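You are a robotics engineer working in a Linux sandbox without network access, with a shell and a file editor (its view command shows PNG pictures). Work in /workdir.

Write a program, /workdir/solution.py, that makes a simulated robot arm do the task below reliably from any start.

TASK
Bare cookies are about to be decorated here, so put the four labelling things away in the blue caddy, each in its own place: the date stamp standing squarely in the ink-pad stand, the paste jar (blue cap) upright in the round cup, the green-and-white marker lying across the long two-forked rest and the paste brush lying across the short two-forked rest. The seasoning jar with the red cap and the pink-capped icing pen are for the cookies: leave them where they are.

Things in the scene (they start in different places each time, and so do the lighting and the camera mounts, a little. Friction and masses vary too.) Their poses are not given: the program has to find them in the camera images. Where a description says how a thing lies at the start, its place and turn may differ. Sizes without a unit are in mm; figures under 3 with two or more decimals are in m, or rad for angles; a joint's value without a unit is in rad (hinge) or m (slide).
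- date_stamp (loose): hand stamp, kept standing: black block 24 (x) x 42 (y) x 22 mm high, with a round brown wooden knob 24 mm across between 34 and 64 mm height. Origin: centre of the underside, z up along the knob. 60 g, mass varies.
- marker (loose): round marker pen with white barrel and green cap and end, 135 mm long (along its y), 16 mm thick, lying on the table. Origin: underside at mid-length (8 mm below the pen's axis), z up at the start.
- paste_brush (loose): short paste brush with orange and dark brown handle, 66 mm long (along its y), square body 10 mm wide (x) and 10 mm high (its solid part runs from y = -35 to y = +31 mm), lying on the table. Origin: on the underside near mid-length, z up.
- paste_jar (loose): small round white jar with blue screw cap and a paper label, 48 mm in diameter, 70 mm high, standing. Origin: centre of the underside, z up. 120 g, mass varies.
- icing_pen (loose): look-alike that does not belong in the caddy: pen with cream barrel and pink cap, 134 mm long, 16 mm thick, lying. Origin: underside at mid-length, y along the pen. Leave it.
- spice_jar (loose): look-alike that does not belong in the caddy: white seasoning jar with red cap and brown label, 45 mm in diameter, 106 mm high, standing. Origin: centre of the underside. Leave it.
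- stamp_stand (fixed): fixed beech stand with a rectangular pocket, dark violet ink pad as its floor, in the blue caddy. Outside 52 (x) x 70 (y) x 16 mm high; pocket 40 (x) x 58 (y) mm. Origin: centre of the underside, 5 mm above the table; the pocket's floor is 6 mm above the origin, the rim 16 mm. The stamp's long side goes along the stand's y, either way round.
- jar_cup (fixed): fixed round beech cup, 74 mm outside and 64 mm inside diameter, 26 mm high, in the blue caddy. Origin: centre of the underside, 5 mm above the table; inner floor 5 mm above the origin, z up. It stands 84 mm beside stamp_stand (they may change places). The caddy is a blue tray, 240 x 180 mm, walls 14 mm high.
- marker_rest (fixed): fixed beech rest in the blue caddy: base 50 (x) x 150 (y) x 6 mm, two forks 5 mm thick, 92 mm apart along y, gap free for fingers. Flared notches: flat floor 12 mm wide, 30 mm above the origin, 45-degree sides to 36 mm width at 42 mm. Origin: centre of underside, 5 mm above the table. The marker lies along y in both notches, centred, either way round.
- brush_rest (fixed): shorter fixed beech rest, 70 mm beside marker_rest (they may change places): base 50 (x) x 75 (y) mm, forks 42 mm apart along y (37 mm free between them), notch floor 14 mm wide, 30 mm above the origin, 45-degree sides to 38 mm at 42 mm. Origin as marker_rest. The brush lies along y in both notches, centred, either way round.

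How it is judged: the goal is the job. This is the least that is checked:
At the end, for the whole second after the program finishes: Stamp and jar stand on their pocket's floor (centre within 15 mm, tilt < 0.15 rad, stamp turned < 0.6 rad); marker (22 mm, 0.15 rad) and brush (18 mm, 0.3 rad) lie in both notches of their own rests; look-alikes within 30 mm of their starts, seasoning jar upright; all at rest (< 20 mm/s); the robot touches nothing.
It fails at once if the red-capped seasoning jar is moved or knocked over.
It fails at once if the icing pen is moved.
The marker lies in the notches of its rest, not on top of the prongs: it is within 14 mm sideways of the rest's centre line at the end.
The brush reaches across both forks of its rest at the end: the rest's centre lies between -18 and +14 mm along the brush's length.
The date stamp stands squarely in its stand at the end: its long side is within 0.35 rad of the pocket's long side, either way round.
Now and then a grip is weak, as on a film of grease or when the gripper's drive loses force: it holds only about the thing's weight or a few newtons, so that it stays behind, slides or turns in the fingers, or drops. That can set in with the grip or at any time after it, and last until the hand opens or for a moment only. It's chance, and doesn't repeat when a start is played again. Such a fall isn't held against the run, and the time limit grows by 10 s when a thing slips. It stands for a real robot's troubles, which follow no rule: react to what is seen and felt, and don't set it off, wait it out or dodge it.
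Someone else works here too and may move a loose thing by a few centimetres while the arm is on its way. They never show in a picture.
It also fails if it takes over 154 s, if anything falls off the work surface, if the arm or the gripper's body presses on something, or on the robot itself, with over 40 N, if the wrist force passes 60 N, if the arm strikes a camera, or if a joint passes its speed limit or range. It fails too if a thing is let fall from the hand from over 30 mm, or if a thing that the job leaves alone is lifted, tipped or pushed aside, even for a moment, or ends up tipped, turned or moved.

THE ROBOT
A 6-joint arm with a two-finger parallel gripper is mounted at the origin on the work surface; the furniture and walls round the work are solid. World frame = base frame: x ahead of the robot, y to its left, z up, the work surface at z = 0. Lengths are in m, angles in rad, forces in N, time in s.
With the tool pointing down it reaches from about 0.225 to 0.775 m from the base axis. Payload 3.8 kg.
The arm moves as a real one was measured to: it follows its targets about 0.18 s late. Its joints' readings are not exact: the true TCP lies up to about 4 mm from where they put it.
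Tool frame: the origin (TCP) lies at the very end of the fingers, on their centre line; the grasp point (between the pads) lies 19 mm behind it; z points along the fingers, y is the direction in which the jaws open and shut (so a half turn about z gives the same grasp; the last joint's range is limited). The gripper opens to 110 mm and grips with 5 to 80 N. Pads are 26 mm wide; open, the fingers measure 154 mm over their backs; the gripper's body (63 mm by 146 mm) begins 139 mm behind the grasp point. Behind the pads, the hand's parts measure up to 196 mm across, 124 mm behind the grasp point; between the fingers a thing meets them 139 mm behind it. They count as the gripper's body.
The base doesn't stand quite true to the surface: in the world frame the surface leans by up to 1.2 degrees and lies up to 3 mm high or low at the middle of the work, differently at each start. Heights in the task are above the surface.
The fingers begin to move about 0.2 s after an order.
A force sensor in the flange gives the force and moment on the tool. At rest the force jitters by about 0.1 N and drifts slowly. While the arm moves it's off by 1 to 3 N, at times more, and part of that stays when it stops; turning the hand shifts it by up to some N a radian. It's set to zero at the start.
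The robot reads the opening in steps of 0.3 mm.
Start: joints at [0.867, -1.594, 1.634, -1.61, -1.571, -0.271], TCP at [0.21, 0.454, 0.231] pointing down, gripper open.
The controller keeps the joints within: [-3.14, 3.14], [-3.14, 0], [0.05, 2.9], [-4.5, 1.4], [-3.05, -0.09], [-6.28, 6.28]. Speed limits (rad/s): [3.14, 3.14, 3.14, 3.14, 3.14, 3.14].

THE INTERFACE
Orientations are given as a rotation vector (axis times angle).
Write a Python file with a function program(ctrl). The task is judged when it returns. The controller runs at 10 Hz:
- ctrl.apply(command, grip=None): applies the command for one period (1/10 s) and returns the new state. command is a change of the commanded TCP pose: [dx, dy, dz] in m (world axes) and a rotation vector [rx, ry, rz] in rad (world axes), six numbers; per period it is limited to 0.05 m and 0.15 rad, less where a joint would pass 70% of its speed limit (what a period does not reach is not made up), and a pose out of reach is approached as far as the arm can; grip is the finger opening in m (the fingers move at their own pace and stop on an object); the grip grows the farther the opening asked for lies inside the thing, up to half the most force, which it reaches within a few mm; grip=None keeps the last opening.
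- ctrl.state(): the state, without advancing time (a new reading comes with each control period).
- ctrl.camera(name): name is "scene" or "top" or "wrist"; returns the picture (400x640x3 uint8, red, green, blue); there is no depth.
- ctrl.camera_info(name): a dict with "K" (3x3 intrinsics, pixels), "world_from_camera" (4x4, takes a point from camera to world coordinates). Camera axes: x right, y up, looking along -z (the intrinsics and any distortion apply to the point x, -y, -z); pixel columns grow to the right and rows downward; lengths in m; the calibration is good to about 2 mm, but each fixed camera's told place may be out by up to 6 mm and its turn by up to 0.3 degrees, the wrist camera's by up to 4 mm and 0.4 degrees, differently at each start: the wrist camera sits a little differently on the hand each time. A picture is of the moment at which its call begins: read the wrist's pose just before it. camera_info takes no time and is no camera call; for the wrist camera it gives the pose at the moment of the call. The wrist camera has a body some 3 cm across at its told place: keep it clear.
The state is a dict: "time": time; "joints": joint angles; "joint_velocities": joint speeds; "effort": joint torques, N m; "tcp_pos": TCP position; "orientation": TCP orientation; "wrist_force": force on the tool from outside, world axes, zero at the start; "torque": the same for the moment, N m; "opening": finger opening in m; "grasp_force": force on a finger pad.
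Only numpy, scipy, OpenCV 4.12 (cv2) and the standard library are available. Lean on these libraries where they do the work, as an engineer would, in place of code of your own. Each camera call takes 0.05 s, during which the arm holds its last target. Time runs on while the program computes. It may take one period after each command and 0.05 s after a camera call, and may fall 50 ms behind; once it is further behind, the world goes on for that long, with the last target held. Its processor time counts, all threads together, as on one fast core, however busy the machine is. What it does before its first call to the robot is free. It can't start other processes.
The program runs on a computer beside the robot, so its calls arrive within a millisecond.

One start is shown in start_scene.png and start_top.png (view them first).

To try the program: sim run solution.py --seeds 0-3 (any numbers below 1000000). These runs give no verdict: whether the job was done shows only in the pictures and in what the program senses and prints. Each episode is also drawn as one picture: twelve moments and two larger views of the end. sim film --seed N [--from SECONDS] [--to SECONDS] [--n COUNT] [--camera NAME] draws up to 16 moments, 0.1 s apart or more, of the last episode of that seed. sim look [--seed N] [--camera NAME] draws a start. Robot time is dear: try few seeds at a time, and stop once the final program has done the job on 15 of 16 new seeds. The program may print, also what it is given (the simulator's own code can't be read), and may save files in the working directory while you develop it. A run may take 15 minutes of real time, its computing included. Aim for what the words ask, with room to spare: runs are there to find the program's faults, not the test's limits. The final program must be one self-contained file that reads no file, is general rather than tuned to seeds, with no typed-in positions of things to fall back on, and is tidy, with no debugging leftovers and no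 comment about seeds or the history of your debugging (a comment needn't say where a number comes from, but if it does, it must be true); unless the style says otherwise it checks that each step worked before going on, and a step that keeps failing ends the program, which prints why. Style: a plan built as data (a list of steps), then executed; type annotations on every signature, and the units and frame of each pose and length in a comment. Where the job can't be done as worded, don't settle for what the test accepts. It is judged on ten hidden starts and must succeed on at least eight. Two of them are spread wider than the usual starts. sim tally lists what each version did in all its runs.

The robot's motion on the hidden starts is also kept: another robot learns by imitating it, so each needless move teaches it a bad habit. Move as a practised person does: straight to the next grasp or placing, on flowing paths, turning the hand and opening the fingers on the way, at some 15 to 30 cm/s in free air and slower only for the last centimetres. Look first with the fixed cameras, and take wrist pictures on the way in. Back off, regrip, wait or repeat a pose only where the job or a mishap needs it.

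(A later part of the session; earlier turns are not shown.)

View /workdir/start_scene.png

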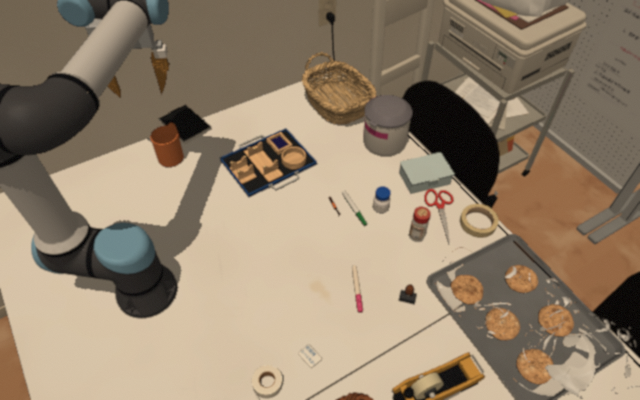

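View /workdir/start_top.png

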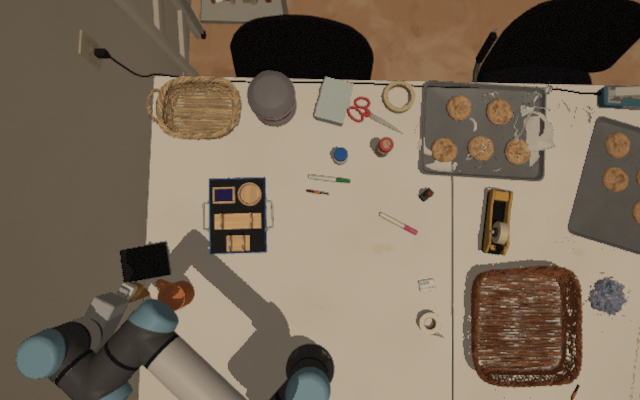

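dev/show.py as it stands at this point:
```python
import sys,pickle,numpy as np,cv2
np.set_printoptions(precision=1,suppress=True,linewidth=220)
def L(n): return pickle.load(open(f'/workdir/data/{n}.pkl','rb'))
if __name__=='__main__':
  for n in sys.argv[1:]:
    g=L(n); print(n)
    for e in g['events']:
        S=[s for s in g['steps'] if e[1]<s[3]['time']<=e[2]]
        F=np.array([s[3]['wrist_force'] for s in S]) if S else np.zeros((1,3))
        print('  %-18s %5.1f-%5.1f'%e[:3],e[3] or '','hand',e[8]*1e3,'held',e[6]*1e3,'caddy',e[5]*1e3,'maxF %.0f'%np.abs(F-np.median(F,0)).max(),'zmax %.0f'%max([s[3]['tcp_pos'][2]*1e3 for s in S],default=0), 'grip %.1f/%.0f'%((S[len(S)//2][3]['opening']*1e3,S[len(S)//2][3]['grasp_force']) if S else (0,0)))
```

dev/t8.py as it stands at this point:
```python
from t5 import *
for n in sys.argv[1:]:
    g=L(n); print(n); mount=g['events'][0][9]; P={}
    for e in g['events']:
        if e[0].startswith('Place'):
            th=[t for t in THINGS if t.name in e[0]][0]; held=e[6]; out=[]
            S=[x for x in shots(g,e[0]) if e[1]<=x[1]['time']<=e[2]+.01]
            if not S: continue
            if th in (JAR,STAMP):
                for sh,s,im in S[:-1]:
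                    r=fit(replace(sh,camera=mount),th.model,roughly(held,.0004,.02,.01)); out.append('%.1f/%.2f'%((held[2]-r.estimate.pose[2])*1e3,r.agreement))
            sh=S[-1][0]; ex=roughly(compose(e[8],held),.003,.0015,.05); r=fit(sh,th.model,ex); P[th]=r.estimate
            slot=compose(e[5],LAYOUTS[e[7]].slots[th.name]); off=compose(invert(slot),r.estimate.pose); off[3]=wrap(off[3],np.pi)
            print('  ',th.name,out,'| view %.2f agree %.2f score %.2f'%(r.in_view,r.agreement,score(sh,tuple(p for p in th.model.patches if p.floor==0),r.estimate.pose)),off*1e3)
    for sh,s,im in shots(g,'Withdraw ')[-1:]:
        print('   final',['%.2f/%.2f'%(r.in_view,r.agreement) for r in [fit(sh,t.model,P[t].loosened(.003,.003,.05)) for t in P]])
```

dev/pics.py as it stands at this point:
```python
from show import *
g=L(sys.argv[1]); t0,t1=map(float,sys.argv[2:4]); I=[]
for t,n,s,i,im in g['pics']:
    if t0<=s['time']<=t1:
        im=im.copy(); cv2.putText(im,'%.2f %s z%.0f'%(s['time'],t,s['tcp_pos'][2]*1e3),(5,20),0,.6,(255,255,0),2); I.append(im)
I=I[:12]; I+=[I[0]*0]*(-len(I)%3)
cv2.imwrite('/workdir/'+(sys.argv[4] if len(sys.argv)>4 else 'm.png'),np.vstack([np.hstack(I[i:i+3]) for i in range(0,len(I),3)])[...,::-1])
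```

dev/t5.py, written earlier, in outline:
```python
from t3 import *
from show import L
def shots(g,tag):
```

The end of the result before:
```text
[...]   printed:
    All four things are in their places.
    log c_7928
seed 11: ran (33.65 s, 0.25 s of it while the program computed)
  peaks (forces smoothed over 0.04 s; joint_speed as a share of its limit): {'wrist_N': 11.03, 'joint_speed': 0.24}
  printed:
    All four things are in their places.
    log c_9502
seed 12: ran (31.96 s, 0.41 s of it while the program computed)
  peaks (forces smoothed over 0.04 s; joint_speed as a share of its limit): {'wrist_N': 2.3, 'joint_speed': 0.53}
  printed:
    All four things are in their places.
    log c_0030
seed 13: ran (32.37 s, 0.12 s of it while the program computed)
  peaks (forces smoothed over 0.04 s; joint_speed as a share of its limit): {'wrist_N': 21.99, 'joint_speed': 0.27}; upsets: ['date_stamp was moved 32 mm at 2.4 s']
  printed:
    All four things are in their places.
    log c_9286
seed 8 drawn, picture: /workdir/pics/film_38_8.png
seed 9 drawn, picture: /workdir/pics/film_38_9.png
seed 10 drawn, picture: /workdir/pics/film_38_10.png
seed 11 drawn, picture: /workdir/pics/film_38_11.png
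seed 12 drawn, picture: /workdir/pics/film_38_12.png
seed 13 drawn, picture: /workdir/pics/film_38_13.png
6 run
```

```bash
cd /workdir/dev; cat > peaks.py <<'E'
from show import *
for n in sys.argv[1:]:
    g=L(n); print(n)
    for e in g['events']:
        S=[s for s in g['steps'] if e[1]<s[3]['time']<=e[2]+.06]
        if len(S)<12: continue
        F=np.array([s[3]['wrist_force'] for s in S]); d=np.linalg.norm(F-np.median(F[-20:],0),axis=1)
        if d.max()>6: print('   ',e[0],'t %.1f'%S[d.argmax()][3]['time'],'held %.1f'%(e[6][2]*1e3),'caddy z %.1f'%(e[5][2]*1e3),'thing z %.1f'%(e[4][e[0].split(' ',1)[1]][2]*1e3),' '.join('%.1f/%.0f'%(s[3]['tcp_pos'][2]*1e3,x) for s,x in list(zip(S,d))[max(0,d.argmax()-3):d.argmax()+3]), 'grip',S[len(S)//2][3]['grasp_force'].__round__())
E
cat > ends.py <<'E'
import sys,glob,cv2,numpy as np
F=sorted(sum([glob.glob(f'/workdir/pics/film_{r}_*.png') for r in sys.argv[1:]],[]),key=lambda f:int(f[:-4].split('_')[-1])); I=[]
for f in F:
    im=cv2.imread(f)[675:]; a=im[40:400,20:580]; b=im[90:330,720:1100]; o=np.hstack([cv2.resize(a,(448,288)),cv2.resize(b,(456,288))]); cv2.putText(o,f[:-4].split('_')[-1],(5,25),0,.9,(0,0,255),2); I.append(o)
I+=[I[0]*0]*(len(I)%2)
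cv2.imwrite('/workdir/m.png',np.vstack([np.hstack(I[i:i+2]) for i in range(0,len(I),2)]))
E
C="c_8257 c_4721 c_7928 c_9502 c_0030 c_9286"; python3 peaks.py $C; python3 t8.py $C | cut -c1-170; python3 ends.py 38
```

View /workdir/m.png

```text
c_8257
    Pick date stamp t 9.5 held -15.0 caddy z -3.9 thing z -5.1 48.5/6 62.1/5 80.0/6 97.0/6 111.0/5 122.0/5 grip 0
    Place marker t 24.9 held -3.0 caddy z -4.0 thing z 35.7 40.9/1 38.4/1 37.1/21 37.1/22 37.5/3 37.7/1 grip 40
c_4721
    Place marker t 23.4 held -3.1 caddy z -5.6 thing z 33.2 42.7/0 39.8/0 37.4/1 36.4/30 36.3/29 36.9/7 grip 40
    Place paste brush t 29.5 held -2.6 caddy z -4.5 thing z 33.2 37.8/0 35.9/0 35.0/14 34.9/19 34.0/1 33.8/0 grip 40
c_7928
    Place marker t 19.7 held -3.1 caddy z -0.7 thing z 39.6 44.4/1 41.9/1 40.7/16 40.5/17 41.1/5 41.5/1 grip 40
c_9502
    Place paste jar t 8.8 held -30.0 caddy z -8.8 thing z 3.8 35.4/1 33.4/1 32.1/9 32.0/13 31.3/0 31.1/1 grip 40
c_0030
c_9286
    Place marker t 23.8 held -3.1 caddy z -1.4 thing z 37.6 44.1/0 41.6/0 40.1/17 40.0/20 40.4/3 40.7/0 grip 40
c_8257
   paste jar ['-0.2/1.00', '-0.3/1.00', '-0.3/1.00', '-1.3/1.00', '-0.9/1.00', '-1.4/1.00'] | view 0.97 agree 1.00 score 1.00 [   1.1    1.6    1.9 -566.8]
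   date stamp ['-4.0/0.83', '-3.9/0.83', '-4.4/0.83', '-4.5/0.79', '-4.5/0.75', '-6.0/0.64'] | view 1.00 agree 0.84 score 1.00 [1.  0.5 1.4 8.6]
   marker [] | view 1.00 agree 1.00 score 1.00 [ 0.5 -0.6  4.6 -3.7]
   paste brush [] | view 1.00 agree 0.89 score 1.00 [ 0.2 -0.6  2.2 11.8]
   final ['1.00/1.00', '0.36/0.95', '0.00/0.00', '1.00/0.93']
c_4721
   paste jar ['-0.0/1.00', '-0.1/1.00', '-0.5/1.00', '-0.5/1.00', '-0.5/1.00', '-0.7/1.00'] | view 1.00 agree 1.00 score 1.00 [    0.1     0.      0.9 -1087.3]
   date stamp ['-2.6/0.77', '-2.3/0.81', '-2.2/0.81', '-2.8/0.61', '-1.9/0.65', '-2.3/0.65'] | view 1.00 agree 0.84 score 1.00 [-0.4  0.6  2.4 -6. ]
   marker [] | view 1.00 agree 1.00 score 1.00 [ 0.2 -0.3  3.9 -1.5]
   paste brush [] | view 1.00 agree 0.82 score 1.00 [  0.4  -1.1   2.4 -22.4]
   final ['0.69/1.00', '1.00/0.64', '0.00/0.00', '1.00/0.93']
c_7928
   paste jar ['0.1/1.00', '-0.1/1.00', '-0.2/1.00', '-1.2/1.00', '-1.0/1.00', '-0.8/1.00'] | view 1.00 agree 1.00 score 1.00 [   1.     0.7    1.3 -250.3]
   date stamp ['-2.8/0.90', '-3.6/0.76', '-3.4/0.72', '-4.4/0.69', '-1.0/0.62', '-4.7/0.76'] | view 1.00 agree 0.81 score 1.00 [-1.8 -1.2  1.9 18.4]
   marker [] | view 1.00 agree 1.00 score 1.00 [ 0.3 -0.3  5.1  1.3]
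   paste brush [] | view 1.00 agree 0.91 score 1.00 [ 0.1 -0.6  2.7  6. ]
   final ['1.00/1.00', '0.41/0.62', '0.00/0.00', '1.00/0.93']
c_9502
   paste jar ['-0.4/1.00', '-0.4/1.00', '-0.2/1.00', '-0.2/1.00', '-0.3/1.00', '-0.7/0.92'] | view 1.00 agree 1.00 score 1.00 [   0.2    0.1    1.9 -189. ]
   date stamp ['-4.5/0.83', '-1.2/0.67', '-1.8/0.63', '-2.1/0.57', '-2.1/0.65', '-1.6/0.57'] | view 1.00 agree 0.80 score 1.00 [  2.4  -0.2   2.2 -24. ]
   marker [] | view 1.00 agree 1.00 score 1.00 [1.3 1.5 2.8 2. ]
   paste brush [] | view 1.00 agree 0.93 score 1.00 [ 0.2 -0.3  1.8  9.4]
   final ['0.31/1.00', '1.00/0.78', '0.00/0.00', '1.00/0.93']
c_0030
   paste jar ['-0.1/1.00', '-0.4/1.00', '-0.4/1.00', '-1.3/1.00', '-1.3/1.00', '-1.4/1.00'] | view 1.00 agree 1.00 score 1.00 [   0.8    0.6    1.2 -521.6]
   date stamp ['-1.8/0.80', '-2.7/0.83', '-1.9/0.80', '-2.2/0.80', '-4.9/0.70'] | view 1.00 agree 0.83 score 1.00 [-1.3  0.5  0.5 11.6]
   marker [] | view 1.00 agree 1.00 score 1.00 [ 0.1  0.1  2.  -1.4]
   paste brush [] | view 1.00 agree 0.87 score 1.00 [ 0.6 -0.3  2.2 -2.8]
   final ['1.00/1.00', '1.00/0.59', '1.00/1.00', '1.00/0.84']
c_9286
   paste jar ['0.3/1.00', '0.2/1.00', '0.3/1.00', '0.3/1.00', '0.1/1.00', '0.0/1.00'] | view 1.00 agree 0.95 score 1.00 [   0.7   -0.1    1.1 -301.3]
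   date stamp ['-1.6/0.77', '-2.4/0.77', '-2.3/0.77', '-4.5/0.71', '-3.8/0.80', '-5.6/0.69'] | view 1.00 agree 0.84 score 1.00 [  -2.3    0.7    0.5 -108.3]
   marker [] | view 1.00 agree 1.00 score 1.00 [ 0.1 -0.4  4.1 -3. ]
   paste brush [] | view 1.00 agree 0.76 score 1.00 [-0.2 -0.   2.9 20.7]
   final ['1.00/1.00', '1.00/0.66', '1.00/1.00', '1.00/0.78']
```

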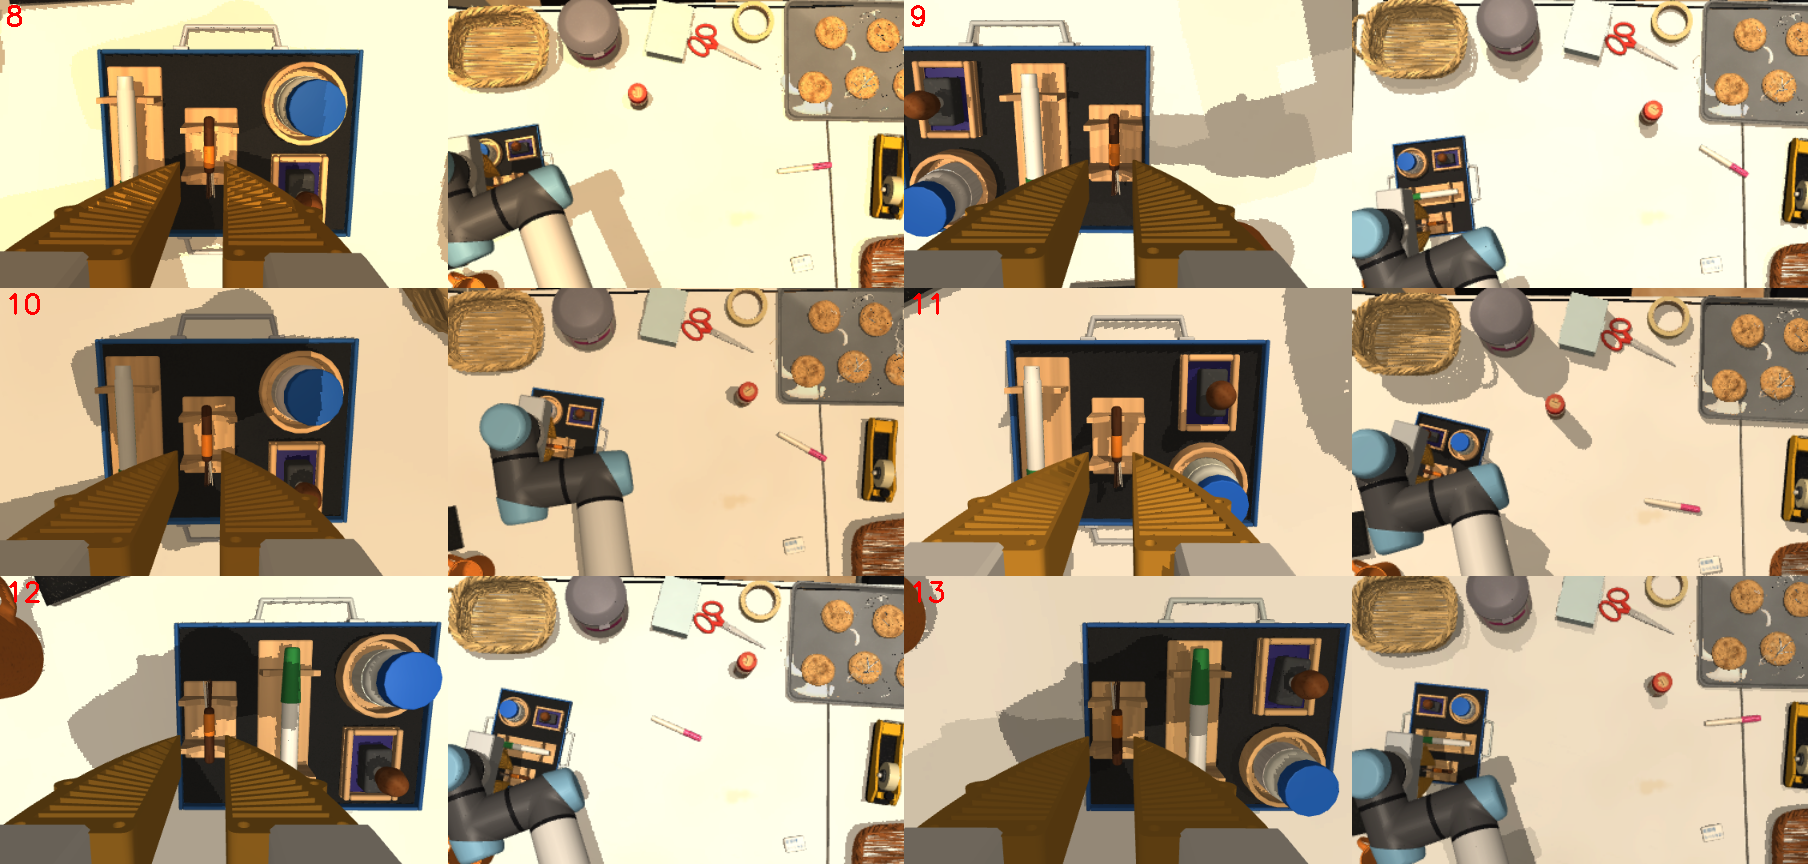

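```bash
cd /workdir/dev; python3 pics.py c_9286 9.5 16 m2.png; cat > plot.py <<'E'
from show import *
I=[]
for n in sys.argv[1:]:
    g=L(n); t=np.array([s[3]['time'] for s in g['steps']]); p=np.array([s[3]['tcp_pos'] for s in g['steps']]); psi=np.array([s[3]['joints'][0]-s[3]['joints'][5] for s in g['steps']]); op=np.array([s[3]['opening'] for s in g['steps']])
    v=np.r_[0,np.linalg.norm(np.diff(p,axis=0),axis=1)/np.diff(t)]
    im=np.full((400,1900,3),255,np.uint8); k=1350/t[-1]
    for y,c in ((v*1000,(255,0,0)),(p[:,2]*1000,(0,140,0)),(psi*30+200,(0,0,255)),(op*1000,(0,0,0))):
        cv2.polylines(im,[np.c_[t*k,380-y].astype(np.int32)],False,c,1,cv2.LINE_AA)
    for y in (0,100,200,300): cv2.line(im,(0,380-y),(1350,380-y),(200,200,200))
    cv2.polylines(im,[np.c_[1620-p[:,1]*520,380-p[:,2]*700].astype(np.int32)],False,(0,0,0),1,cv2.LINE_AA)
    cv2.polylines(im,[np.c_[1620-p[:,1]*520,330-p[:,0]*420].astype(np.int32)],False,(200,0,200),1,cv2.LINE_AA)
    I.append(im)
cv2.imwrite('/workdir/m.png',np.vstack(I))
E
python3 plot.py c_9286 c_4721 c_0030
```

View /workdir/m.png

View /workdir/m2.png

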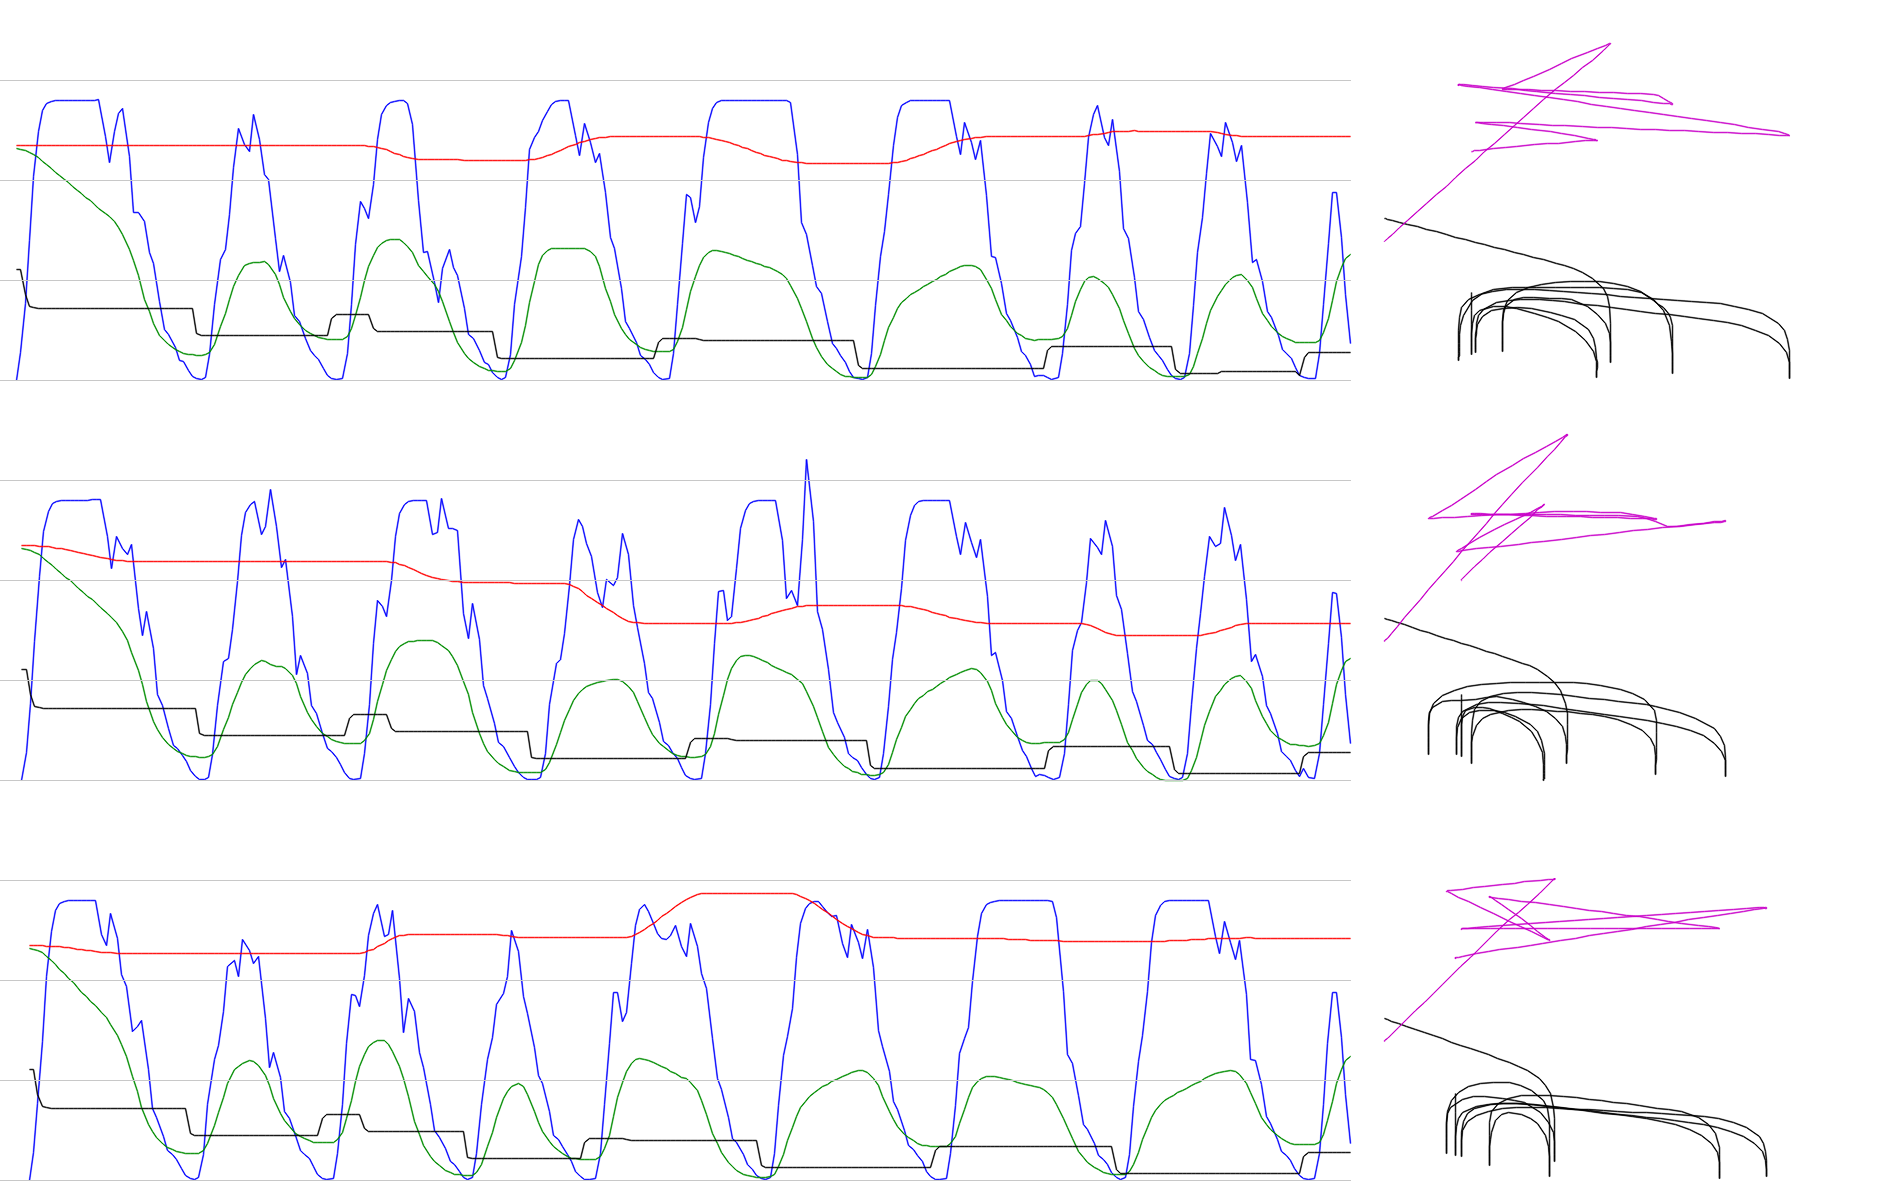

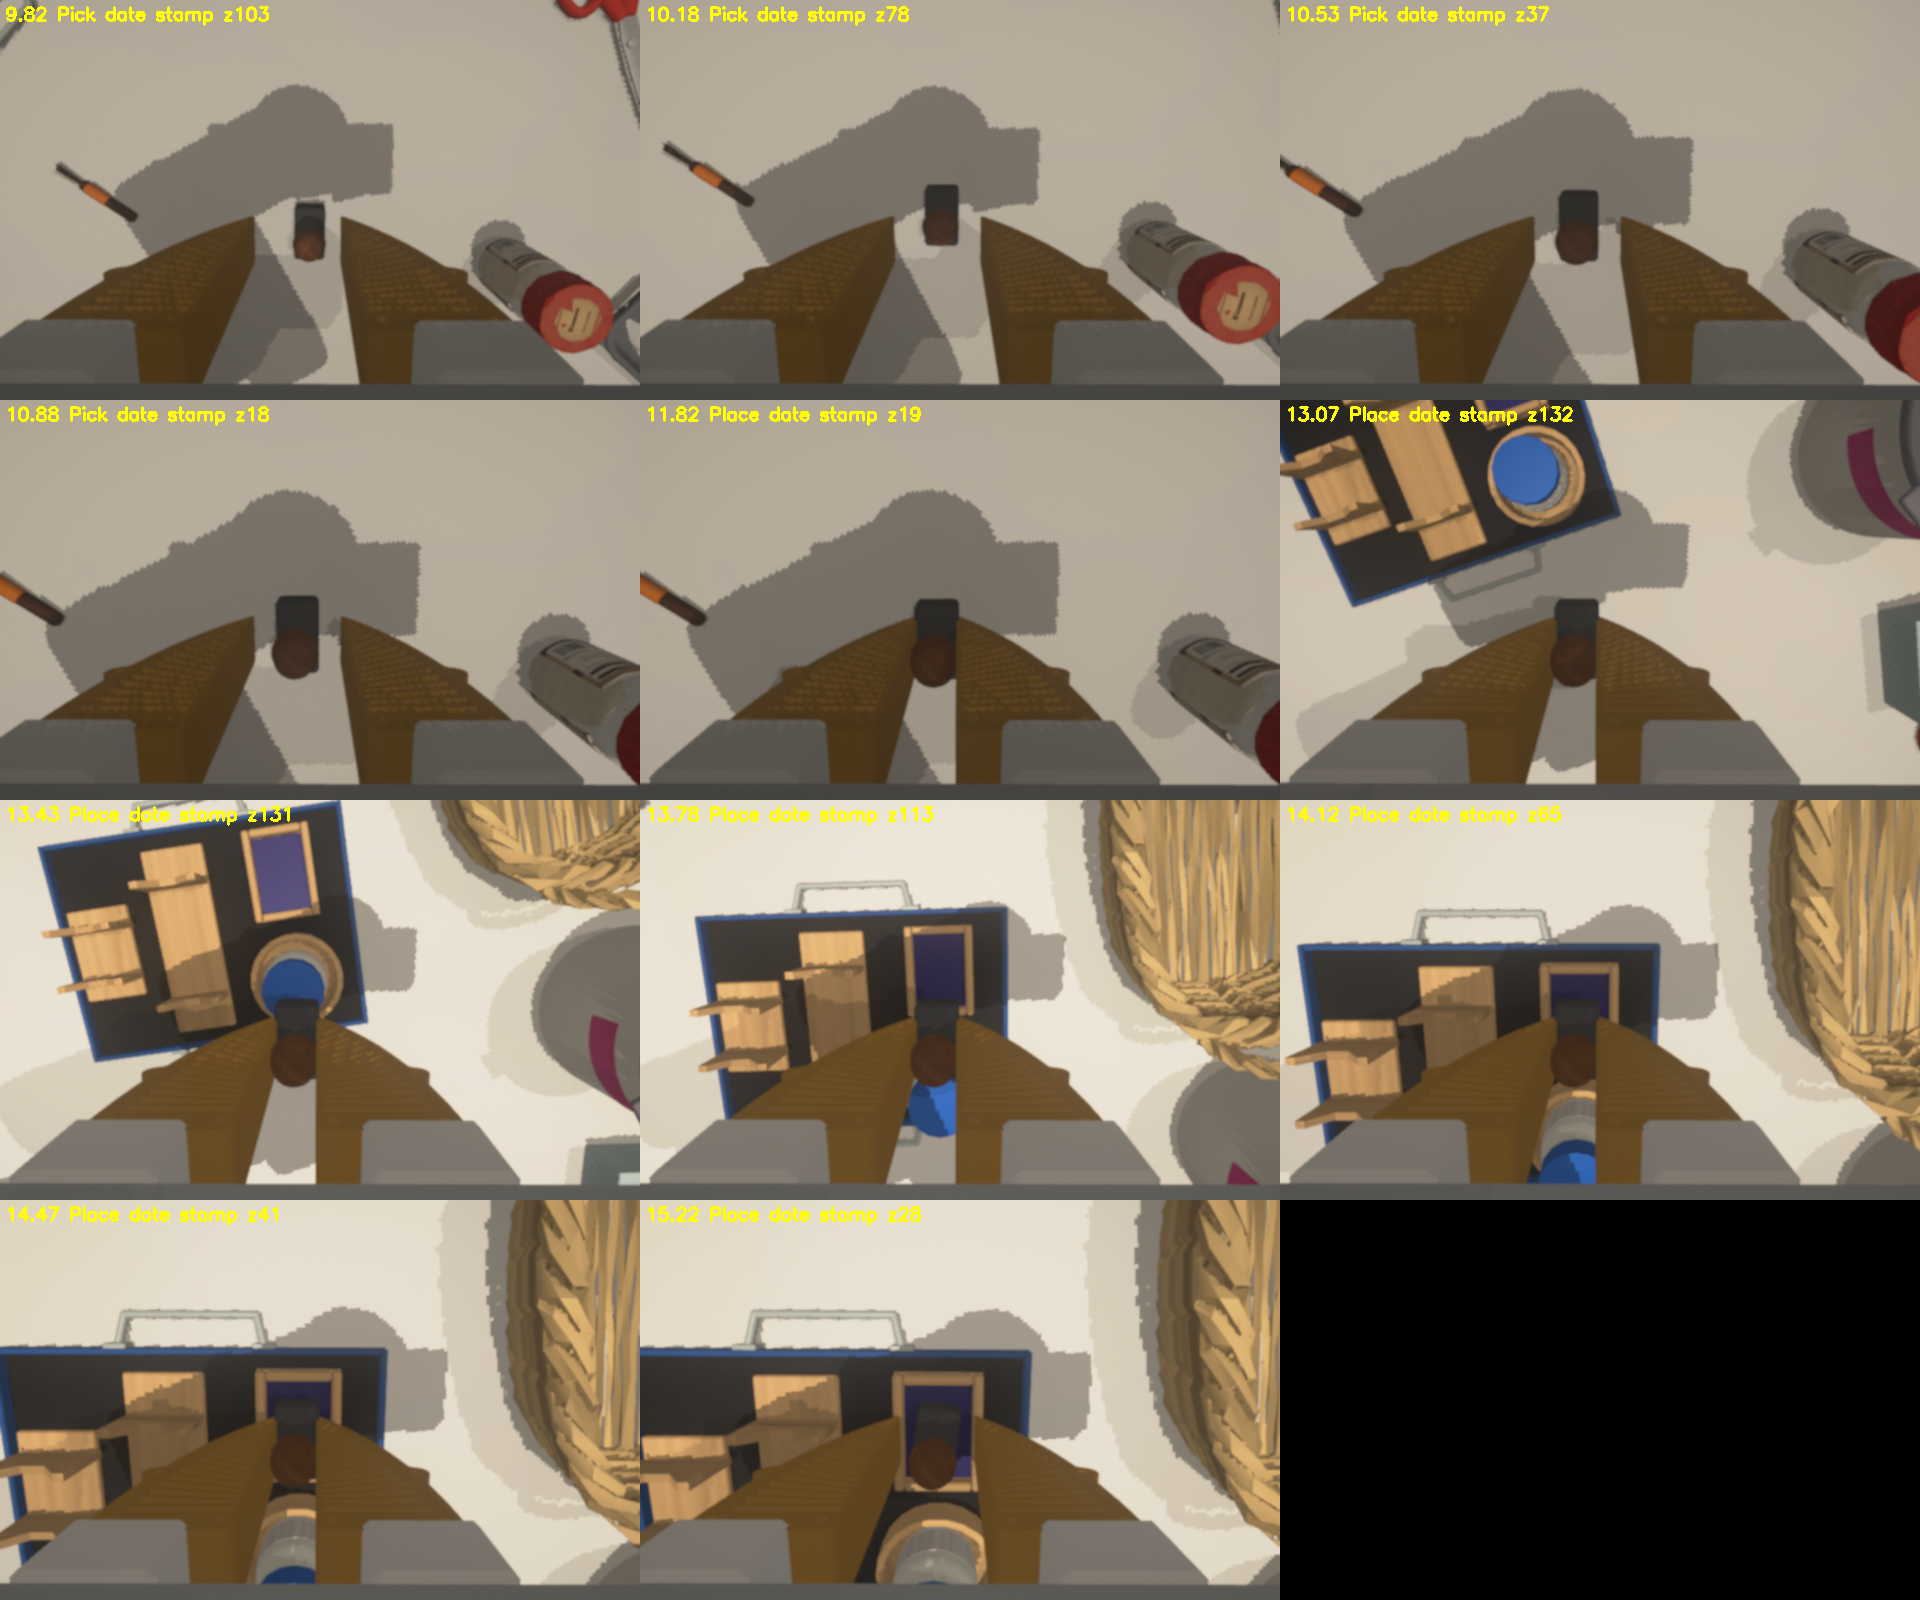

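```bash
cd /workdir/dev; cat > t14.py <<'E'
from t5 import *
for n in sys.argv[1:]:
    g=L(n)
    for th in THINGS:
        e=[e for e in g['events'] if e[0]=='Pick '+th.name][0]; p=g['events'][0][4][th.name]; q=e[4][th.name]; d=q-p; d[3]=wrap(d[3],np.pi)
        est=roughly(p); out=[]
        for sh,s,im in shots(g,e[0]):
            r=observe(sh,th.model,est.loosened(.0015,.0007,.02),.09)
            if r.agreement>.4: est=r.estimate
            out.append('%.1f:v%.2f/a%.2f/%.0f'%(s['time'],r.in_view,r.agreement,np.linalg.norm((r.estimate.pose-q)[:3])*1e3))
        print(n,th.name,d*1e3,out)
E
python3 t14.py c_8257 c_4721 c_7928 c_9502 c_0030 c_9286; python3 pics.py c_4721 17.3 19.2
```

View /workdir/m.png

```text
c_8257 paste jar [-0.6  2.  -4.7  1. ] ['3.1:v0.72/a1.00/3', '3.4:v1.00/a1.00/0', '3.8:v1.00/a1.00/0', '4.1:v1.00/a1.00/0']
c_8257 date stamp [ 8.5 15.6 -5.  44.7] ['12.0:v1.00/a0.90/4', '12.4:v1.00/a0.94/3', '12.7:v1.00/a0.84/2', '13.1:v1.00/a0.78/0']
c_8257 marker [ -0.2   1.9   0.2 -25. ] ['20.0:v0.68/a1.00/6', '20.3:v1.00/a1.00/3', '20.7:v1.00/a1.00/1', '21.0:v1.00/a1.00/0']
c_8257 paste brush [-1.5  2.2 -3.2 -1.1] ['27.6:v1.00/a1.00/2', '27.9:v1.00/a1.00/0', '28.3:v1.00/a1.00/0']
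c_4721 paste jar [ -7.3  -1.1  -7.1 116.8] ['2.3:v1.00/a1.00/5', '2.6:v1.00/a1.00/2', '3.0:v1.00/a1.00/1', '3.3:v1.00/a1.00/1', '3.7:v1.00/a1.00/0']
c_4721 date stamp [-28.4 -13.2  -7.4  46.9] ['9.7:v1.00/a0.80/19', '10.0:v0.98/a0.92/5', '10.4:v0.81/a0.96/3', '10.7:v1.00/a0.95/2', '11.1:v1.00/a0.84/1', '11.4:v1.00/a0.81/0']
c_4721 marker [-7.9 -3.3  2.  -7.8] ['17.6:v0.78/a0.74/90', '18.0:v1.00/a1.00/4', '18.3:v0.68/a1.00/5', '18.7:v1.00/a1.00/2', '19.0:v1.00/a1.00/0']
c_4721 paste brush [ -8.9  -3.9  -3.4 -14. ] ['24.8:v0.73/a0.91/3', '25.1:v1.00/a1.00/2', '25.5:v1.00/a1.00/1', '25.8:v1.00/a1.00/0']
c_7928 paste jar [-0.3 -1.5 -4.8 74.7] ['2.5:v0.66/a1.00/5', '3.0:v0.72/a1.00/2', '3.4:v1.00/a1.00/1', '3.7:v1.00/a1.00/0', '4.1:v1.00/a1.00/0']
c_7928 date stamp [ -2.8  -3.5  -7.2 -21.5] ['9.4:v0.73/a1.00/2', '9.7:v1.00/a0.94/1', '10.1:v1.00/a0.88/0']
c_7928 marker [-2.4 -2.2 -0.4  3.2] ['15.3:v0.80/a1.00/2', '15.6:v1.00/a1.00/1', '16.0:v1.00/a1.00/0']
c_7928 paste brush [-2.4 -2.4 -2.4 -5.2] ['22.4:v1.00/a1.00/1', '22.8:v1.00/a1.00/0', '23.1:v1.00/a1.00/0']
c_9502 paste jar [ 7.9  1.  -4.  49.1] ['3.5:v0.78/a1.00/3', '3.9:v1.00/a1.00/0', '4.2:v1.00/a1.00/1', '4.5:v1.00/a1.00/0']
c_9502 date stamp [  5.9  -0.5 -13.2 111.5] ['10.1:v1.00/a0.88/8', '10.4:v1.00/a0.91/7', '10.8:v1.00/a0.97/3', '11.1:v1.00/a0.84/1', '11.4:v1.00/a0.75/0']
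c_9502 marker [  5.6   0.4  -5.5 -12.3] ['17.6:v1.00/a1.00/4', '18.0:v1.00/a1.00/2', '18.4:v1.00/a1.00/0']
c_9502 paste brush [ 7.3  2.4 -2.8 -6.1] ['25.4:v0.51/a0.00/5', '25.6:v1.00/a1.00/1', '26.0:v1.00/a1.00/0', '26.4:v1.00/a1.00/0']
c_0030 paste jar [ -1.9  -3.6  -3.6 -34.3] ['2.2:v1.00/a1.00/3', '2.5:v0.69/a1.00/3', '2.9:v1.00/a1.00/1', '3.2:v1.00/a1.00/0', '3.6:v1.00/a1.00/0']
c_0030 date stamp [ -2.6  -6.  -10.2 144.2] ['8.6:v1.00/a0.73/4', '8.9:v1.00/a0.91/1', '9.3:v1.00/a0.97/1', '9.6:v1.00/a0.88/1', '10.0:v1.00/a0.84/0']
c_0030 marker [-2.3 -2.7 -0.1 10.1] ['15.3:v0.65/a0.96/7', '15.7:v1.00/a1.00/2', '16.0:v1.00/a1.00/1', '16.4:v1.00/a1.00/1', '16.7:v1.00/a1.00/0']
c_0030 paste brush [ -0.6  -2.7   2.8 -18.4] ['24.0:v1.00/a1.00/2', '24.3:v1.00/a1.00/1', '24.7:v1.00/a1.00/0']
c_9286 paste jar [-5.  -1.3 -5.1 13.6] ['2.3:v0.44/a1.00/5', '2.8:v0.62/a1.00/2', '3.2:v1.00/a1.00/1', '3.5:v1.00/a1.00/0', '3.9:v1.00/a1.00/0']
c_9286 date stamp [-23.5 -28.6  -6.1 -19.2] ['9.5:v0.48/a0.90/6', '9.8:v1.00/a0.92/1', '10.2:v1.00/a0.94/1', '10.5:v1.00/a0.84/1', '10.9:v1.00/a0.81/0']
c_9286 marker [ -5.1   0.8  -0.3 -31.4] ['18.2:v0.62/a1.00/5', '18.5:v1.00/a1.00/1', '18.9:v1.00/a1.00/0']
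c_9286 paste brush [-6.3 -2.1  0.6 -6.9] ['25.2:v0.82/a1.00/2', '25.6:v1.00/a1.00/1', '25.9:v1.00/a1.00/0', '26.3:v1.00/a1.00/0']
```

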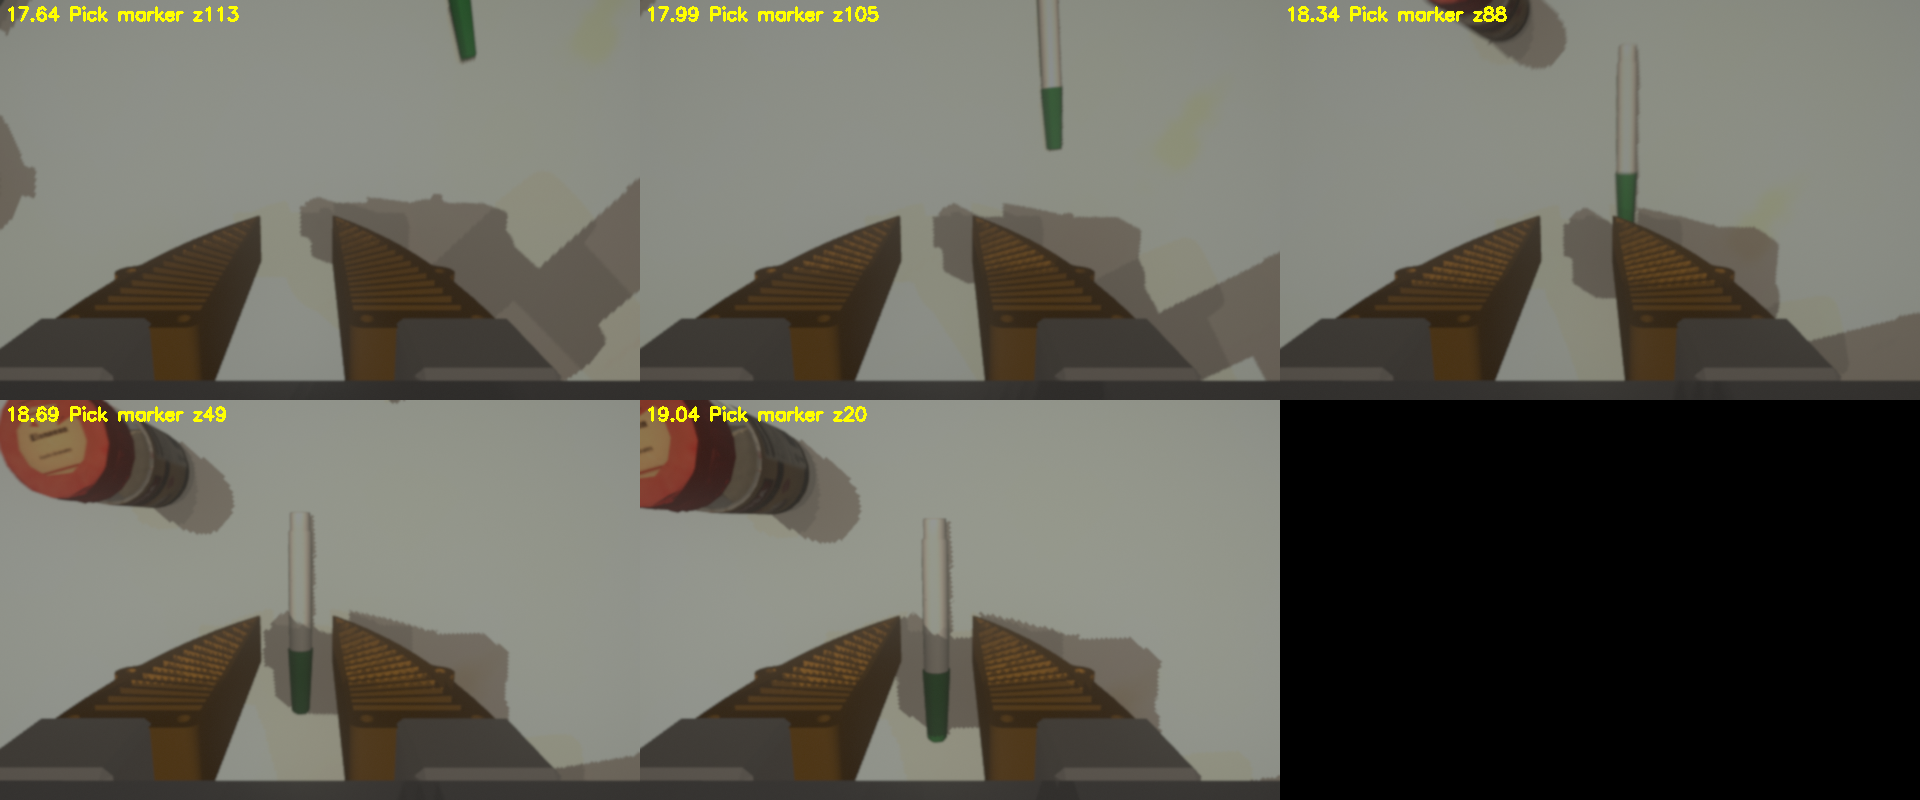

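```bash
cd /workdir/dev; cat > t15.py <<'E'
from t5 import *
np.set_printoptions(precision=2)
def plane(g):
    P=[g['events'][-1][5][:3]]
    for th in (MARKER,BRUSH):
        e=[e for e in g['events'] if e[0]=='Pick '+th.name][0]; p=e[4][th.name][:3].copy()
        for t in g['touch']:
            if t[0]==e[0]: p[2]=t[2]
        P.append(p)
    P=np.array(P); A=np.c_[np.ones(3),P[:,0]-.5,P[:,1]]; S=np.diag([.004,.01,.01])**2
    K=S@A.T@np.linalg.inv(A@S@A.T+np.eye(3)*.001**2); w=K@P[:,2]; C=S-K@A@S
    return lambda p:(w@[1,p[0]-.5,p[1]],np.sqrt(np.r_[1,p[0]-.5,p[1]]@C@np.r_[1,p[0]-.5,p[1]]))
G=[(n,L(n)) for n in sys.argv[1:]]
for th in (STAMP,JAR):
  m=th.model; Z=[];E=[]
  for n,g in G:
    tag='Pick '+th.name; e=[e for e in g['events'] if e[0]==tag][0]; z,sz=plane(g)(e[4][th.name]); est=roughly(e[4][th.name]*(1,1,0,1)); zs=[]
    for sh,s,im in shots(g,tag):
        if s['time']>e[2]: continue
        r=observe(sh,m,est.loosened(.0015,.0007,.02),.09)
        if r.agreement>.4: est=r.estimate; zs.append(round(float(est.pose[2]-z)*1e3,1)); last=sh
    p0=est.pose.copy(); p0[2]=z; p=fit(last,m,roughly(p0,.003,.00005,.05)).estimate.pose
    f=find_edges(last,m.edges,p,3); mis=np.where(f.weights>0,f.misfit(last,p),np.nan); sp=np.cumsum([len(x.top) for x in m.edges])[:-1]
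    mm=np.linalg.norm(last.camera[:3,3]-p[:3]-(0,0,.04))/410*1e3; res=np.array([-np.nanmedian(x)*mm for x in np.split(mis,sp)])
    if th is STAMP and np.cos(p[3]-e[8][3])<0: res=res[[2,3,0,1,4]]
    print(th.name,n,'z %.1f+-%.1f'%(z*1e3,sz*1e3),zs,res); Z.append(zs[-1]);E.append(res)
  print(np.mean(Z),np.std(Z),np.nanmedian(E,0))
E
ALL="a_2962 a_2552 a_8223 b_9764 b_8355 b_6011 c_8257 c_4721 c_7928 c_9502 c_0030 c_9286"; python3 t15.py $ALL 2>/dev/null
```

```text
date stamp a_2962 z -5.3+-0.7 [-3.6, -5.0, -5.2, -4.1, -3.3] [-0.13  0.03 -0.08 -0.56 -0.14]
date stamp a_2552 z -5.4+-0.8 [0.4, -1.7, -2.0, -2.1, -0.8, 0.3] [-0.37  0.22  0.07  0.57  0.05]
date stamp a_8223 z 2.9+-0.7 [-5.3, -4.6, -3.8, -2.7] [-0.27  0.16  0.01  0.3  -0.11]
date stamp b_9764 z -7.1+-2.0 [-7.0, -8.3, -7.3, -6.5] [-0.05  0.06 -0.38 -0.16 -0.34]
date stamp b_8355 z -0.5+-1.2 [-4.7, -8.0, -9.2, -9.9, -9.1, -8.2] [-0.18 -0.83 -0.08  0.48 -0.29]
date stamp b_6011 z 0.9+-1.1 [-5.2, -6.6, -5.1, -3.8] [-0.04 -0.   -0.27 -0.   -0.25]
date stamp c_8257 z 1.2+-1.4 [-10.0, -9.8, -8.0, -6.4] [-0.36 -0.09 -0.21  0.16 -0.12]
date stamp c_4721 z -0.1+-0.7 [-3.6, -7.5, -8.2, -8.4, -7.8, -7.1] [ 0.03 -0.51 -0.2   0.12 -0.3 ]
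date stamp c_7928 z -1.0+-0.6 [-7.0, -7.1, -6.3] [-0.29 -0.58 -0.03  0.46 -0.14]
date stamp c_9502 z -6.2+-0.6 [-10.0, -11.9, -10.2, -8.5, -7.1] [-0.07 -0.27 -0.06  0.18 -0.11]
date stamp c_0030 z -2.6+-0.8 [-4.0, -6.9, -8.4, -8.3, -7.7] [-0.08 -0.61 -0.13  0.63 -0.3 ]
date stamp c_9286 z -0.5+-0.9 [-2.6, -6.8, -7.1, -6.4, -5.8] [-0.08 -0.55 -0.01  0.69 -0.25]
-5.383333333333334 2.3950759672479887 [-0.11 -0.18 -0.08  0.24 -0.19]
paste jar a_2962 z -5.1+-1.3 [3.9, 2.6, -0.2] [-0.02]
paste jar a_2552 z -5.1+-2.5 [3.4, 1.9, 2.4, 2.6, 3.1] [0.1]
paste jar a_8223 z 2.7+-1.7 [-3.1, -3.2, -3.2] [-0.16]
paste jar b_9764 z -4.2+-2.1 [2.5, -1.5, -1.9] [-0.06]
paste jar b_8355 z -1.0+-1.2 [1.0, -1.4, -2.5, -2.4] [-0.11]
paste jar b_6011 z -3.5+-1.1 [1.9, 0.4, -2.1, -2.0] [-0.08]
paste jar c_8257 z -1.3+-0.8 [-0.6, -1.1, -3.5, -3.3] [-0.12]
paste jar c_4721 z -2.9+-1.9 [-0.9, -2.8, -4.0, -4.2, -4.1] [-0.17]
paste jar c_7928 z -0.5+-1.3 [0.2, -2.8, -4.1, -4.5, -4.4] [-0.15]
paste jar c_9502 z -3.6+-1.8 [2.5, 0.1, -0.5, -0.0] [0.05]
paste jar c_0030 z -1.8+-1.2 [-0.5, 0.6, -1.9, -2.2, -2.1] [-0.16]
paste jar c_9286 z -1.2+-2.0 [1.1, -2.0, -4.4, -4.2, -4.0] [-0.21]
-2.0416666666666665 2.0556662883087053 [-0.12]
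```

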